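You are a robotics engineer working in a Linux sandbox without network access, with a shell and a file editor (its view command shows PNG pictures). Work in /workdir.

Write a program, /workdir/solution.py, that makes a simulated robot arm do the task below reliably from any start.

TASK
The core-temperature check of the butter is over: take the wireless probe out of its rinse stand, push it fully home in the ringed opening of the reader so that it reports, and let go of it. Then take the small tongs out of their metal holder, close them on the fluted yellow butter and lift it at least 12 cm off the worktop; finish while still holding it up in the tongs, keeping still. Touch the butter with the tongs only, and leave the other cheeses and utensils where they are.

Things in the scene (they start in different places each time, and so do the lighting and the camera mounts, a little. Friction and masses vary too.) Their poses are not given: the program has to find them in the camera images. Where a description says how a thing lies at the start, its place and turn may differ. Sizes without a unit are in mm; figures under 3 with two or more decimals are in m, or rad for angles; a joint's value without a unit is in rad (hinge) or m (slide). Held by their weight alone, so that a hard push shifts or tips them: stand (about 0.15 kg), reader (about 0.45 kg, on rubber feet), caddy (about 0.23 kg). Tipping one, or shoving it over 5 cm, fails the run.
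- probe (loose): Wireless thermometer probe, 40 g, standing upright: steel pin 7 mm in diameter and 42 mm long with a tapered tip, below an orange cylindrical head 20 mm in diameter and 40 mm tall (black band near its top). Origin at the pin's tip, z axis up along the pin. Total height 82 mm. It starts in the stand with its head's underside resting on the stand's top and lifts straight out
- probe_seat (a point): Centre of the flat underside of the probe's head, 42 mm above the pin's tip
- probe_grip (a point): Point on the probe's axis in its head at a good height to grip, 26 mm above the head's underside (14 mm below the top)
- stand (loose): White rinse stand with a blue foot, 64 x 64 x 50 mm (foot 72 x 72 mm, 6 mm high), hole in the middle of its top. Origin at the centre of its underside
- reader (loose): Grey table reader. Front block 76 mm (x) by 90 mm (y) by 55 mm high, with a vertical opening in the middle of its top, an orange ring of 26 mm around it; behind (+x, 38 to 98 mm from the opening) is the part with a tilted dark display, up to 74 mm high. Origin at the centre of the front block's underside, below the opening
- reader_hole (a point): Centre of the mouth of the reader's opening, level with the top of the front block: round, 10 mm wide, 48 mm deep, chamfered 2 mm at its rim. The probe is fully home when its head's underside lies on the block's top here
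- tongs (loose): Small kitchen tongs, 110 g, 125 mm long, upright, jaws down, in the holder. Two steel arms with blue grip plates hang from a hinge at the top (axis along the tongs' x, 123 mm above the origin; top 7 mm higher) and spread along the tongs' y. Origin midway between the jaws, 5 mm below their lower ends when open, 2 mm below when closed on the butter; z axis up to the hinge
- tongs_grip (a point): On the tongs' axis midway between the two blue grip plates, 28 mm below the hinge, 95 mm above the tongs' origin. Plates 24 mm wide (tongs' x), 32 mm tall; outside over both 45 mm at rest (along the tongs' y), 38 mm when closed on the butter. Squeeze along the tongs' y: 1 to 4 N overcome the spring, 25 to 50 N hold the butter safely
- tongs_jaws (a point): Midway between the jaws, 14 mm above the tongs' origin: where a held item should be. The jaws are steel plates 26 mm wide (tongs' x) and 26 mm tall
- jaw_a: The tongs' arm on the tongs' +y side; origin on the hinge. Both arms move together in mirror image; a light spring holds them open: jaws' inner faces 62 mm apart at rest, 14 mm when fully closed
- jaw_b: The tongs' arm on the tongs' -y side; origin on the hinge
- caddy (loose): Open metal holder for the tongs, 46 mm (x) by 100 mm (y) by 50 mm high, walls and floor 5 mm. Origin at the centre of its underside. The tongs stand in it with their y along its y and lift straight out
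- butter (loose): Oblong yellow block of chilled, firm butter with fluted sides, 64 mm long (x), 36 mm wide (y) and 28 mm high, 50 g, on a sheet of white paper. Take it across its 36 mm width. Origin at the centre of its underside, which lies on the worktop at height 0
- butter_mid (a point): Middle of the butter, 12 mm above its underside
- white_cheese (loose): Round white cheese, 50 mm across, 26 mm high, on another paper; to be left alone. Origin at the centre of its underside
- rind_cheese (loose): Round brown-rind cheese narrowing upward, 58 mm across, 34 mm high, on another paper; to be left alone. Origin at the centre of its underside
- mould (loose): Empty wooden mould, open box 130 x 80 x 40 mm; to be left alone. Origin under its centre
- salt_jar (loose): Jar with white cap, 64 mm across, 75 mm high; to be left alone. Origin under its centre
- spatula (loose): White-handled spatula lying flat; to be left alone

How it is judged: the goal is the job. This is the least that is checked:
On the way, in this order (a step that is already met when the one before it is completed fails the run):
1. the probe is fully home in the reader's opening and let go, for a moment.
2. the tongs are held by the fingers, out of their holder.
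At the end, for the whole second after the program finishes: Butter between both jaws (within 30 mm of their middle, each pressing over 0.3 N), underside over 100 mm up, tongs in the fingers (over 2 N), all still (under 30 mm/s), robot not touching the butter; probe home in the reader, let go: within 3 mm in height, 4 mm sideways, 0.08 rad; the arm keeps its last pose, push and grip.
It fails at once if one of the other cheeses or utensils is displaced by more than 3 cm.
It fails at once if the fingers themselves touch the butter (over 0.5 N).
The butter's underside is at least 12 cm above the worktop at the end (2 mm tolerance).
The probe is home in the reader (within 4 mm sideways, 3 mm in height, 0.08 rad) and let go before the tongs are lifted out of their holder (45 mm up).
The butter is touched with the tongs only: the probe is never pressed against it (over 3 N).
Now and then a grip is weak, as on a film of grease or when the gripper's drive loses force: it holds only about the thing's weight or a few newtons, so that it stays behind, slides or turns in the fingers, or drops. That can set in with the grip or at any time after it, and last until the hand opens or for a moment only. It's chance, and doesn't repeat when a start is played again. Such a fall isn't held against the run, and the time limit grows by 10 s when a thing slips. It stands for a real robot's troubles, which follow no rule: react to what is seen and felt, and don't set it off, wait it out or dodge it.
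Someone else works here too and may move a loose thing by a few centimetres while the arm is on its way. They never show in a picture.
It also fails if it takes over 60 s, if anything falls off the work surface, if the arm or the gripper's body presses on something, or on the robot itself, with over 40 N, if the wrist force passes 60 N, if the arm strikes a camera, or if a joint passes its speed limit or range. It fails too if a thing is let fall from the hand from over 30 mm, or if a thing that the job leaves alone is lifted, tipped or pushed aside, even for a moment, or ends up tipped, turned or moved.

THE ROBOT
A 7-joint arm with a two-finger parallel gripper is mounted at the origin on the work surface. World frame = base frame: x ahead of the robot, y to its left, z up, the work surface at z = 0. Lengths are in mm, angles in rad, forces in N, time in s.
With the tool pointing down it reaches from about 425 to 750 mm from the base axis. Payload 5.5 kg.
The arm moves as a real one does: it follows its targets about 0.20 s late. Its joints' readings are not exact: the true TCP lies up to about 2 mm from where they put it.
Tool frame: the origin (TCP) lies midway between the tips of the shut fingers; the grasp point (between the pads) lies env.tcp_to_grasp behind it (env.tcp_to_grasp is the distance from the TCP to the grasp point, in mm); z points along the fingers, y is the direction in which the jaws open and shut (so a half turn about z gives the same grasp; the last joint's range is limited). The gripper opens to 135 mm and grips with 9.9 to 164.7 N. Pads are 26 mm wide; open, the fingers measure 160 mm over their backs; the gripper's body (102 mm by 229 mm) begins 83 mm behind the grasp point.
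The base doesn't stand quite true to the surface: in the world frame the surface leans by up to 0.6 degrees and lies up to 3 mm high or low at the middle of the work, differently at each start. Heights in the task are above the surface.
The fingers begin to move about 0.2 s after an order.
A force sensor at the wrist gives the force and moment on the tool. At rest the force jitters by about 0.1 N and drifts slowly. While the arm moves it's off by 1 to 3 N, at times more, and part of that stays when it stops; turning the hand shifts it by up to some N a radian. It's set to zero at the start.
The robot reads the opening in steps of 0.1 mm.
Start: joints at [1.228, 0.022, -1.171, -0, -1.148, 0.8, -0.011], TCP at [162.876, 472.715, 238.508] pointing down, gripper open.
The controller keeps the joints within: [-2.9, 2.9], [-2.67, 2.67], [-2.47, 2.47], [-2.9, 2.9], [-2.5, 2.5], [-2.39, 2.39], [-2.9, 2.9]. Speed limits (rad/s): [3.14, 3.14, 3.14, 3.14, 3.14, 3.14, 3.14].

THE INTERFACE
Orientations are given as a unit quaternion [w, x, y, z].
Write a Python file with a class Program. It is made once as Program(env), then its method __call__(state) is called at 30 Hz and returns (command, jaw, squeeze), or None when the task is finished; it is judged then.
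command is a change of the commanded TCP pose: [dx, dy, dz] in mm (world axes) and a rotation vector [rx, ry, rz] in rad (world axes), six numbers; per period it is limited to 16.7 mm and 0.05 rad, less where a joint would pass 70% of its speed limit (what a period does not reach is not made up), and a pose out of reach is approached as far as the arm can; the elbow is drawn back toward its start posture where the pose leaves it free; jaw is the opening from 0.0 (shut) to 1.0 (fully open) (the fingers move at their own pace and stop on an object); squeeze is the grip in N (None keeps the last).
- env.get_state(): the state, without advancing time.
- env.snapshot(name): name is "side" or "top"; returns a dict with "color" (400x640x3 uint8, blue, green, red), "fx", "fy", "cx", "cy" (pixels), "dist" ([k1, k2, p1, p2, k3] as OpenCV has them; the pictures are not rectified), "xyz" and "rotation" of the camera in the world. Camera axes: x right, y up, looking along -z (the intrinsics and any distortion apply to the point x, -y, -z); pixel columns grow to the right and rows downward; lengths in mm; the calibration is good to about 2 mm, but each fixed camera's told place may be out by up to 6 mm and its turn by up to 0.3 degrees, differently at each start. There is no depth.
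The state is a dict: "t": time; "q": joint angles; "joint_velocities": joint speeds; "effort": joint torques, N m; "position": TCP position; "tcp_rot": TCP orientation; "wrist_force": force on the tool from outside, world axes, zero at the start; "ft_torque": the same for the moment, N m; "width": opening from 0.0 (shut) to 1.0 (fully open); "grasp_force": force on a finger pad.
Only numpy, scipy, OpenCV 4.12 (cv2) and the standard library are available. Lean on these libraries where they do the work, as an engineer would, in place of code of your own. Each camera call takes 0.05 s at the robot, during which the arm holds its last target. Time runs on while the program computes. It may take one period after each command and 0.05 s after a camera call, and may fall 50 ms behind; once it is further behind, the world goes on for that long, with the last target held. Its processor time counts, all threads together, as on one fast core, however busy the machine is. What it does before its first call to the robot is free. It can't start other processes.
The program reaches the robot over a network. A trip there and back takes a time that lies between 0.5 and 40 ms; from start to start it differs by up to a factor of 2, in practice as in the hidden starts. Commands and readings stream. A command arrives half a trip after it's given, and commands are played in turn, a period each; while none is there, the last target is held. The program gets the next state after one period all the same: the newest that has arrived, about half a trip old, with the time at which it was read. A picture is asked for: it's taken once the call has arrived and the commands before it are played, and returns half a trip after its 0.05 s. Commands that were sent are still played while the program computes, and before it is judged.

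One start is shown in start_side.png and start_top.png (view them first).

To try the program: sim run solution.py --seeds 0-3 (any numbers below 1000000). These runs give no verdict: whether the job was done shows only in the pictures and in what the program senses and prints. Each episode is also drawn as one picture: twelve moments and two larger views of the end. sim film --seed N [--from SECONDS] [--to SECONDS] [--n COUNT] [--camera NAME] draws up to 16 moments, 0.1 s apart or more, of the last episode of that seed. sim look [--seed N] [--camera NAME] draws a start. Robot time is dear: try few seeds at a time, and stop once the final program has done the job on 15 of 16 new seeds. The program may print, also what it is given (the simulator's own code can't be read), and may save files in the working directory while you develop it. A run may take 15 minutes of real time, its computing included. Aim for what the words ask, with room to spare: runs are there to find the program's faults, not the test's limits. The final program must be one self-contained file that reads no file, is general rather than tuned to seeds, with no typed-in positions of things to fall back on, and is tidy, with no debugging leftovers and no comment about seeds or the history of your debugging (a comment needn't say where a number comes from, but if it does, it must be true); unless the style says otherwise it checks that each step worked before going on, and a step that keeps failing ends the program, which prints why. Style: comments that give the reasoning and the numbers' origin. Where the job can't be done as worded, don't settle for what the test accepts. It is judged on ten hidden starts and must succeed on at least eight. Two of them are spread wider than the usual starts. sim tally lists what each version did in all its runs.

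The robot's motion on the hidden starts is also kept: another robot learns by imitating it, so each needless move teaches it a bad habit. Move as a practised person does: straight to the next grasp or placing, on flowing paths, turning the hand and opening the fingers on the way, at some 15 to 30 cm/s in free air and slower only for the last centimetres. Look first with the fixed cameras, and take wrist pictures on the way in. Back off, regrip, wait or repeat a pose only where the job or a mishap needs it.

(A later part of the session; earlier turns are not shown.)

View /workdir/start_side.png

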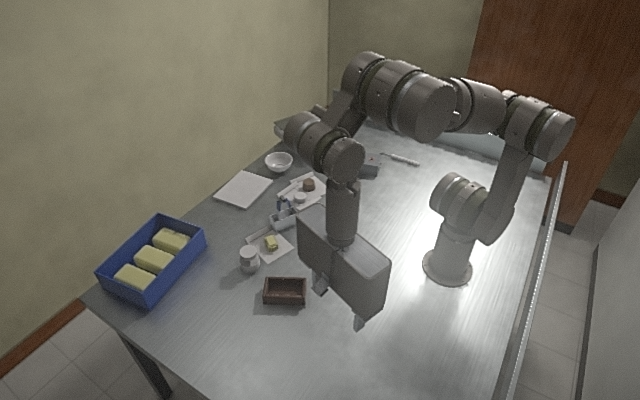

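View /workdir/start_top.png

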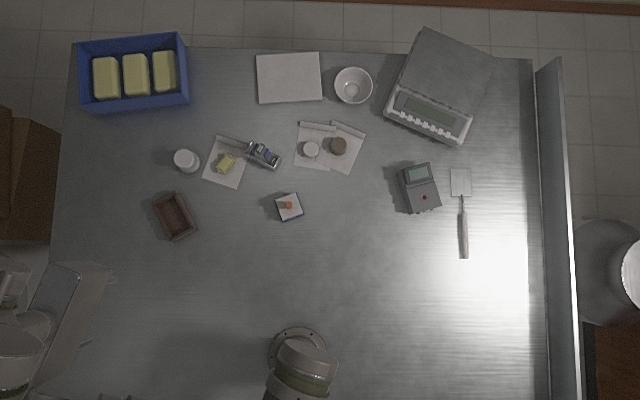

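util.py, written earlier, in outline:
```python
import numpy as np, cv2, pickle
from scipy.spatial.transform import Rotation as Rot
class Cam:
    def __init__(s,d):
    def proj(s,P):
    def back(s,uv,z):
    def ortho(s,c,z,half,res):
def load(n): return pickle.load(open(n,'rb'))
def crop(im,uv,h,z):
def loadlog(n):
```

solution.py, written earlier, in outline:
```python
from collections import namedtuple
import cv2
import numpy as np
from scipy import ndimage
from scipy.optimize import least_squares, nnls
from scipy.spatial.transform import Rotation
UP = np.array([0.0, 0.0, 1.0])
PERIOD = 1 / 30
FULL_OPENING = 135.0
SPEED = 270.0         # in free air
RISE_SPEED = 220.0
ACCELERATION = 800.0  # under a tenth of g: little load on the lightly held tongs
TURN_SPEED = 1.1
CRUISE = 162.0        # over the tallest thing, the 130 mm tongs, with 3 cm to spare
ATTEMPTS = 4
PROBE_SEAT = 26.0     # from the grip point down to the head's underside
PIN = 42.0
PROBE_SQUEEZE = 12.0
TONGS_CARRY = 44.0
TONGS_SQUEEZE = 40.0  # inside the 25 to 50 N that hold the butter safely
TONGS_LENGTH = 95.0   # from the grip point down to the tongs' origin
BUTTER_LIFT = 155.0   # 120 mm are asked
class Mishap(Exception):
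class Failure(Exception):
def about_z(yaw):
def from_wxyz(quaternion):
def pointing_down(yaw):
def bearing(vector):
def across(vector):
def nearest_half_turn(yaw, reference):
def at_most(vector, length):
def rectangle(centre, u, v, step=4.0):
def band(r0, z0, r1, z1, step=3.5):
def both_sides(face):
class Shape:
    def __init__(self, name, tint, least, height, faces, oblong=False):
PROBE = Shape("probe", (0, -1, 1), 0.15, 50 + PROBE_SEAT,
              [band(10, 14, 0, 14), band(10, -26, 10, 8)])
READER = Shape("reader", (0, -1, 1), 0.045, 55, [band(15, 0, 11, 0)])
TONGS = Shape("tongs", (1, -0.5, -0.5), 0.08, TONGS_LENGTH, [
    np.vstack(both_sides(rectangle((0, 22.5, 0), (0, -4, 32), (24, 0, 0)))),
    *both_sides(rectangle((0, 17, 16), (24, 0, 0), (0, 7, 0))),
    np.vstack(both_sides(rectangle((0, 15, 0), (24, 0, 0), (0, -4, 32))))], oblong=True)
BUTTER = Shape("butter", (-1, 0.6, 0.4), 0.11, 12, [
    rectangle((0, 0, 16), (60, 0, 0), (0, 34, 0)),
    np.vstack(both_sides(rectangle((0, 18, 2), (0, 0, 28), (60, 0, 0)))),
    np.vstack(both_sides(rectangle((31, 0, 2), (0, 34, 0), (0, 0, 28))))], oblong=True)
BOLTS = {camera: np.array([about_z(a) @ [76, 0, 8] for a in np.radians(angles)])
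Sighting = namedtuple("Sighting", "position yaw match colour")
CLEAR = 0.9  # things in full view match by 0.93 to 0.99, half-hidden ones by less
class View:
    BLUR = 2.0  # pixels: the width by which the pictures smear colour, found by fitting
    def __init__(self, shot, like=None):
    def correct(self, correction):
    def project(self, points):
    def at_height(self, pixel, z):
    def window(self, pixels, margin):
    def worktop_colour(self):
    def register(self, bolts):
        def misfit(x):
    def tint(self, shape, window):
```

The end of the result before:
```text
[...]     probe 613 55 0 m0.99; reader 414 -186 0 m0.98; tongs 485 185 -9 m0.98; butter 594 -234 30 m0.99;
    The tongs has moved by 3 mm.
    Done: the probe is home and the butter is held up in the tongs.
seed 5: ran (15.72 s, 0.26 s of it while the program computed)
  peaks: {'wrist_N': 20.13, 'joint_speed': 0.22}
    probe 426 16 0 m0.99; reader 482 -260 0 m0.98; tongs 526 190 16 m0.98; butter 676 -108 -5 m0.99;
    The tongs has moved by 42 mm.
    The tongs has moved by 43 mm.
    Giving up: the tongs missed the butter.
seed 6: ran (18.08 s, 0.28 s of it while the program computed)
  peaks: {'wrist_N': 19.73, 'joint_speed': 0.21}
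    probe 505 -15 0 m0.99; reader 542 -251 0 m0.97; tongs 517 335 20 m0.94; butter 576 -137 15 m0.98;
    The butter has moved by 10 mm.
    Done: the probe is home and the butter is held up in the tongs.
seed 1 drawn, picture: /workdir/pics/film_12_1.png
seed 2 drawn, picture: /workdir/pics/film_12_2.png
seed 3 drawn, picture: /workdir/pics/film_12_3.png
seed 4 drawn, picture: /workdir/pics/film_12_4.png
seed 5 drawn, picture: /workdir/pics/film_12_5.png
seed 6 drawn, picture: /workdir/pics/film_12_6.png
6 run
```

```bash
cd /workdir; cat > rep.py <<'E'
import sys
from solution import *
import solution as S
from util import loadlog,crop,show
class E:
    def __init__(s,F): s.F=list(F)
    def snapshot(s,n):
        for i,f in enumerate(s.F):
            if f[0]==n: return s.F.pop(i)[2]
def scene(s):
    L,F=loadlog(f'data/s{s}.pkl'); return L,F,Scene(E(F))
if __name__=='__main__':
  rows=[]
  for s in sys.argv[1:]:
    L,F,sc=scene(s); print('seed',s); row=[]
    for n,st,d,tag in F:
        v=View(d,sc.first[n]); o=''
        for sh,k in sc.known.items():
            f=v.near(sh,k.position,[k.yaw],70); o+=' | %5.1f %5.1f %3.0f m%.2f c%.2f'%(*(f.position-k.position)[:2],np.degrees(f.yaw-k.yaw),f.match,f.colour) if f.match>.7 else ' |'+' '*28
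        print('%4s %5.2f'%(n,st['t']),o,st['position'].round())
E
OMP_NUM_THREADS=1 python3 rep.py 1 2 3 4 5 6
cat > t6.py <<'E'
from rep import *
R=[]
for s in range(1,7):
    L,F,sc=scene(s); sd=[f for f in F if f[0]=='side']; r=[]
    for i,sh in ((1,PROBE),(3,READER),(2,TONGS),(4,TONGS),(5,BUTTER)):
        v=View(sd[min(i,len(sd)-1)][2],sc.first['side']); r.append(crop(v.image,v.project(sc.known[sh].position)[0],26,6))
    R.append(np.vstack(r))
cv2.imwrite('/tmp/m0.png',np.hstack(R))
L,F,sc=scene(3); show(L,11,13,2)
E
python3 t6.py
```

View /tmp/m0.png

```text
seed 1
 top  0.00  |   0.0  -0.0   0 m1.00 c0.30 |  -0.0  -0.0   0 m0.96 c0.10 |   0.0   0.0   0 m0.98 c0.35 |  -0.0  -0.0   0 m0.99 c0.23 [163. 472. 238.]
side  0.00  |   1.7  -0.1   0 m0.95 c0.23 |                             |  -3.8  -3.0  -8 m0.97 c0.40 |  -4.3   7.7  -5 m0.98 c0.27 [163. 472. 238.]
 top  2.04  |   0.1   0.3   0 m1.00 c0.34 |   0.0   0.2   0 m0.98 c0.11 |   1.6  -0.2   7 m0.81 c0.36 |   0.9  -0.6   0 m0.99 c0.23 [372. 183. 201.]
side  3.23  |   1.1   0.7   0 m0.97 c0.28 |  -3.3   6.4   0 m0.94 c0.11 |  -4.3  -3.5  -5 m0.98 c0.52 |  -5.0   8.6  -5 m0.98 c0.27 [538. -44. 148.]
side  3.71  |   0.3   1.2   0 m0.98 c0.29 |  -3.1   5.9   0 m0.95 c0.12 |  -4.4  -3.4  -6 m0.98 c0.52 |  -5.1   8.5  -5 m0.98 c0.27 [550. -55.  77.]
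side  5.50  |  73.2 -26.0   0 m0.73 c0.10 |  -0.7   4.6   0 m0.92 c0.09 |  -4.6  -3.3  -6 m0.98 c0.52 |  -5.0   8.4  -4 m0.98 c0.27 [ 485. -197.  156.]
 top  8.85  |                             |   2.1  -0.8   0 m0.72 c0.30 |   0.7   5.4   1 m0.91 c0.36 |                             [480.  53. 184.]
side 10.03  |  73.0 -24.4   0 m0.72 c0.09 |                             |  -4.6  -3.3  -5 m0.98 c0.50 |                             [489. 340. 170.]
 top 12.49  |                             |   2.4  -1.0   0 m0.70 c0.28 |                             |  -1.1  -0.1   0 m0.99 c0.25 [513. 312. 188.]
side 13.74  |  72.9 -25.7   0 m0.70 c0.10 |                             |                             |  -5.6   8.9  -3 m0.98 c0.28 [646.  58. 163.]
side 15.99  |  72.6 -24.3   0 m0.71 c0.10 |                             |                             |                             [649.  53. 242.]
seed 2
 top  0.00  |   0.0  -0.0   0 m1.00 c0.29 |   0.0   0.0   0 m0.97 c0.10 |  -0.0  -0.1   0 m0.99 c0.16 |  -0.0  -0.0   0 m0.99 c0.25 [163. 472. 238.]
side  0.00  |                             |                             |  -1.9  -5.6 -10 m0.99 c0.51 |  -4.7   3.7  -4 m0.98 c0.24 [163. 472. 238.]
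 top  1.86  |  -0.0   0.1   0 m1.00 c0.29 |   0.0   0.3   0 m0.97 c0.09 |   0.8   0.1  -0 m0.98 c0.17 |   0.1   0.4   0 m0.99 c0.25 [304. 203. 202.]
side  3.08  |  -1.1   3.2   0 m0.98 c0.28 |                             |  -0.9  -5.9  -8 m0.99 c0.53 |  -4.9   3.5  -5 m0.98 c0.25 [434. -50. 145.]
side  3.52  |  -1.5   1.1   0 m0.97 c0.24 |                             |  -1.2  -5.8  -9 m0.98 c0.53 |  -5.0   3.6  -5 m0.98 c0.25 [439. -59.  76.]
side  5.74  |                             |                             |  -1.0  -5.8  -8 m0.99 c0.52 |  -5.0   3.5  -5 m0.97 c0.25 [ 533. -302.  150.]
seed 3
 top  0.00  |  -0.0   0.0   0 m0.99 c0.31 |  -0.0  -0.0   0 m0.98 c0.10 |   0.0   0.0  -0 m0.98 c0.23 |  -0.0  -0.0   0 m0.99 c0.25 [163. 472. 238.]
side  0.00  |                             |  -2.0   3.7   0 m0.97 c0.10 |  -8.2  43.7 -10 m0.79 c0.14 |  -3.5   6.7  -0 m0.98 c0.24 [163. 472. 238.]
 top  2.22  |   0.0   0.0   0 m0.99 c0.31 |   0.3   0.0   0 m0.98 c0.11 |                             |   0.1  -0.0   0 m0.99 c0.25 [376. 122. 197.]
side  3.43  |   0.3  -0.0   0 m0.97 c0.28 |  -1.4   4.6   0 m0.96 c0.10 |  -4.5  -0.7 -11 m0.98 c0.39 |  -2.9   6.5  -0 m0.98 c0.24 [ 529. -121.  147.]
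side  3.88  |   1.7  -6.0   0 m0.95 c0.19 | -13.5  24.4   0 m0.94 c0.11 |  -4.5  -0.9 -11 m0.98 c0.40 |  -2.7   6.4  -0 m0.98 c0.24 [ 537. -131.   78.]
side  6.11  |                             | -13.5  24.7   0 m0.94 c0.10 |  -4.4  -0.9 -11 m0.98 c0.40 |  -3.3   6.6  -1 m0.98 c0.24 [ 364. -341.  156.]
 top  9.86  |                             |                             |  -0.1   0.1   0 m0.98 c0.22 |   0.2   0.0   0 m0.99 c0.25 [ 412. -124.  184.]
side 11.01  |                             |                             | -20.6  31.3  19 m0.99 c0.40 |                             [496. 142. 172.]
seed 4
 top  0.00  |  -0.0  -0.0   0 m0.99 c0.34 |  -0.0  -0.0   0 m0.98 c0.12 |   0.0   0.1  -0 m0.98 c0.29 |   0.0  -0.0  -0 m0.99 c0.26 [163. 472. 238.]
side  0.00  |   1.2   1.9   0 m0.87 c0.27 |                             |                             |                             [163. 472. 238.]
 top  1.88  |   0.0   0.1   0 m0.99 c0.34 |   0.0   0.1   0 m0.98 c0.11 |  -3.5   0.1   9 m0.91 c0.33 |  -0.1  -0.1  -0 m0.99 c0.26 [395. 252. 200.]
side  3.07  |   1.2   1.6   0 m0.88 c0.26 |   3.6   2.0   0 m0.95 c0.12 |  -4.8  -2.6 -11 m0.73 c0.21 |   0.7  10.5  -0 m0.97 c0.27 [602.  63. 147.]
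side  3.52  |   0.9   1.4   0 m0.92 c0.25 |   3.9   1.9   0 m0.96 c0.12 |  -4.3  -2.4 -10 m0.71 c0.21 |   0.7  10.5  -1 m0.97 c0.27 [613.  56.  78.]
 top  4.74  |                             |   0.1  -0.1   0 m0.98 c0.11 |  -0.7   1.5   1 m0.84 c0.28 |  -0.0   0.0  -0 m0.99 c0.26 [604.  41. 155.]
side  5.92  |  11.2 -45.8   0 m0.73 c0.09 |   4.5   1.4   0 m0.96 c0.12 |  -5.0  -2.0 -10 m0.78 c0.21 |  -0.0  10.4  -1 m0.97 c0.27 [ 425. -173.  154.]
 top  8.55  |                             |                             |  -1.2  -2.3   1 m0.97 c0.25 |   2.6   0.7   7 m0.95 c0.30 [ 432. -109.  176.]
side  9.70  |                             |                             |  -5.0  -3.0 -12 m0.77 c0.20 | -14.3  13.3  78 m0.93 c0.25 [479. 164. 169.]
 top 11.96  |                             |   0.9  -1.9   0 m0.73 c0.30 |                             |  -0.0  -0.0  -0 m0.99 c0.26 [520.  49. 197.]
side 13.18  |  10.4 -44.3   0 m0.72 c0.09 |                             |                             |   0.8  10.6  -1 m0.97 c0.27 [ 592. -223.  167.]
side 15.43  |  10.1 -44.3   0 m0.73 c0.09 |                             |                             |                             [ 594. -234.  242.]
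seed 5
 top  0.00  |  -0.0  -0.0   0 m0.99 c0.30 |   0.0   0.0   0 m0.98 c0.12 |   0.0   0.0   0 m0.98 c0.29 |   0.0  -0.0   0 m0.99 c0.24 [163. 472. 238.]
side  0.00  |                             |                             |  -3.5   2.4  -6 m0.95 c0.55 |  -2.0  12.4  -3 m0.96 c0.28 [163. 472. 238.]
 top  1.53  |  -0.2   0.1   0 m0.99 c0.29 |  -0.4  -0.1   0 m0.98 c0.12 |  -0.1  -0.0   0 m0.98 c0.30 |  -0.1  -0.0  -0 m0.99 c0.24 [281. 273. 207.]
side  2.75  |   2.0   3.3   0 m0.98 c0.38 |                             |  -3.5   2.2  -6 m0.95 c0.55 |  -2.1  12.6  -2 m0.96 c0.28 [422.  25. 146.]
side  3.20  |   2.2   3.0   0 m0.98 c0.35 |                             |  -3.6   2.2  -6 m0.95 c0.55 |  -1.7  12.2  -1 m0.96 c0.29 [426.  17.  77.]
side  5.42  |                             |   2.1   4.4   0 m0.95 c0.12 |  -3.5   2.3  -6 m0.95 c0.55 |  -1.6  12.1  -2 m0.94 c0.28 [ 478. -241.  152.]
 top  8.54  |                             |                             |  -5.5  41.4  -7 m0.97 c0.25 |   0.8   0.2  -1 m0.97 c0.29 [ 498. -102.  184.]
side  9.82  |                             |                             |  -3.7   1.8  -7 m0.96 c0.56 | -22.5  17.5 -49 m0.86 c0.22 [518. 212. 171.]
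 top 12.31  |                             |   1.8  -2.6   0 m0.74 c0.35 |                             |   0.7  -1.1   1 m0.98 c0.20 [545. 155. 192.]
side 13.57  |                             |                             |                             |  -1.6  12.0  -1 m0.94 c0.28 [ 672. -102.  167.]
seed 6
 top  0.00  |  -0.0  -0.0   0 m0.99 c0.25 |   0.0  -0.0   0 m0.97 c0.09 |   0.4   2.9  -1 m0.95 c0.24 |  -0.0   0.0  -0 m0.98 c0.18 [163. 472. 238.]
side  0.00  |   3.6  -3.9   0 m0.96 c0.22 |                             |   3.5  -9.8 -14 m0.98 c0.46 |  -1.3   7.8 -22 m0.83 c0.29 [163. 472. 238.]
 top  1.82  |   0.1   0.1   0 m0.99 c0.24 |  -0.3   0.0   0 m0.97 c0.09 |   0.1   0.0  -0 m0.93 c0.20 |   0.2   0.0  -0 m0.99 c0.18 [339. 225. 202.]
side  3.00  |   3.9  -4.7   0 m0.97 c0.22 |   0.2  -4.6   0 m0.90 c0.08 |   3.3  -9.6 -15 m0.98 c0.48 | -12.8   2.3 -62 m0.83 c0.28 [498.  -5. 149.]
side  3.45  |   3.2  -4.5   0 m0.95 c0.23 |                             |   3.3  -9.4 -14 m0.98 c0.48 |  -2.6   9.6 -73 m0.89 c0.27 [505. -14.  78.]
side  5.51  |                             |   0.1  -4.3   0 m0.90 c0.09 |   3.3  -9.6 -15 m0.98 c0.47 |   1.5   0.3  -5 m0.94 c0.25 [ 539. -235.  151.]
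 top  8.96  |                             |   3.0  -1.0   0 m0.76 c0.24 |   0.7   1.1  -0 m0.82 c0.25 |  -0.7  -0.2  -0 m0.97 c0.18 [531.  35. 186.]
side 10.11  |                             |                             |   3.5  -9.7 -14 m0.97 c0.49 |   1.4   0.3  -4 m0.94 c0.26 [518. 316. 174.]
 top 12.53  |                             |   3.0  -0.9   0 m0.76 c0.25 |                             |  -0.8  -0.1  -0 m0.98 c0.18 [540. 159. 201.]
side 13.78  |                             |                             |                             |   1.0   0.7  -6 m0.93 c0.25 [ 576. -130.  166.]
side 16.73  |                             |                             |                             |                             [ 574. -126.  243.]
11.01 erve_butter/reach/move [ 496.2  142.1  172.2] [  6.8  17.2 -27.0] F [ 1.6  0.7  0.0] M [11.1 -5.3  0.7] w 72.0/72.0 g 0.0
11.13 erve_butter/reach/move [ 499.8  153.6  162.6] [  3.2   5.8 -20.2] F [ 0.8  0.3 -0.6] M [ 8.9 -1.1  1.9] w 72.0/72.0 g 0.0
11.20 erve_butter/reach/move [ 502.5  156.8  157.3] [  0.5   2.6 -10.6] F [ 1.1  1.1 -0.0] M [ 7.8 -5.2  1.3] w 72.0/72.0 g 0.0
11.27 erve_butter/reach/move [ 503.1  158.3  152.1] [-0.6  2.1  0.5] F [-0.1 -0.3 -2.2] M [ 3.1 -0.6  0.5] w 72.0/72.0 g 0.0
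11.33 erve_butter/reach/move [ 503.0  158.9  149.9] [-3.1  6.7  2.7] F [-0.2 -0.8 -1.0] M [-2.1  6.0  0.5] w 72.0/72.0 g 0.0
11.40 erve_butter/reach/move [ 502.7  159.7  149.8] [-7.6 15.0  2.2] F [ 0.4 -1.2 -0.8] M [-7.1  0.9  0.4] w 72.0/72.0 g 0.0
11.47 erve_butter/reach/move [ 501.9  162.2  149.8] [-11.0  20.7   1.7] F [-0.2 -1.9 -0.4] M [-11.7  -4.3  -1.0] w 72.0/72.0 g 0.0
11.53 erve_butter/reach/move [ 500.2  167.4  149.8] [-12.2  21.1   1.1] F [-0.3 -0.5  0.0] M [-6.1  0.1 -1.7] w 72.0/72.0 g 0.0
11.60 erve_butter/reach/move [ 497.9  174.2  149.8] [-11.2  17.0   0.6] F [ 0.5 -0.7 -0.5] M [ 0.2  1.9 -0.8] w 72.0/72.0 g 0.0
11.67 erve_butter/reach/move [ 495.3  180.8  149.5] [-8.6 10.4  0.5] F [ 0.6 -0.4 -0.6] M [ 5.2  2.8 -0.3] w 72.0/72.0 g 0.0
11.73 erve_butter/reach/move [ 492.5  185.6  148.8] [-5.9  5.5 -4.2] F [ 0.7  1.0 -1.3] M [ 8.7  2.9  2.1] w 72.0/72.0 g 0.0
11.80 erve_butter/reach/move [ 490.6  188.6  148.2] [ -3.9   2.5 -16.2] F [-0.8  0.5 -0.3] M [ 8.1  0.4  3.3] w 72.0/72.0 g 0.0
11.87 erve_butter/reach/move [ 489.4  190.2  145.9] [ -2.8   0.9 -28.2] F [ 1.7  0.6  0.5] M [ 4.5 -0.8  0.8] w 72.0/72.0 g 0.0
11.93 erve_butter/reach/move [ 488.1  190.8  139.7] [ -1.4   0.4 -33.4] F [ 2.1  0.3  1.6] M [ 2.7 -1.0  0.9] w 72.0/72.0 g 0.0
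12.00 erve_butter/reach/move [ 486.2  190.6  130.1] [  0.4   0.5 -32.3] F [ 0.0  0.4 -0.9] M [-2.9  8.1  0.5] w 72.0/72.0 g 0.0
```

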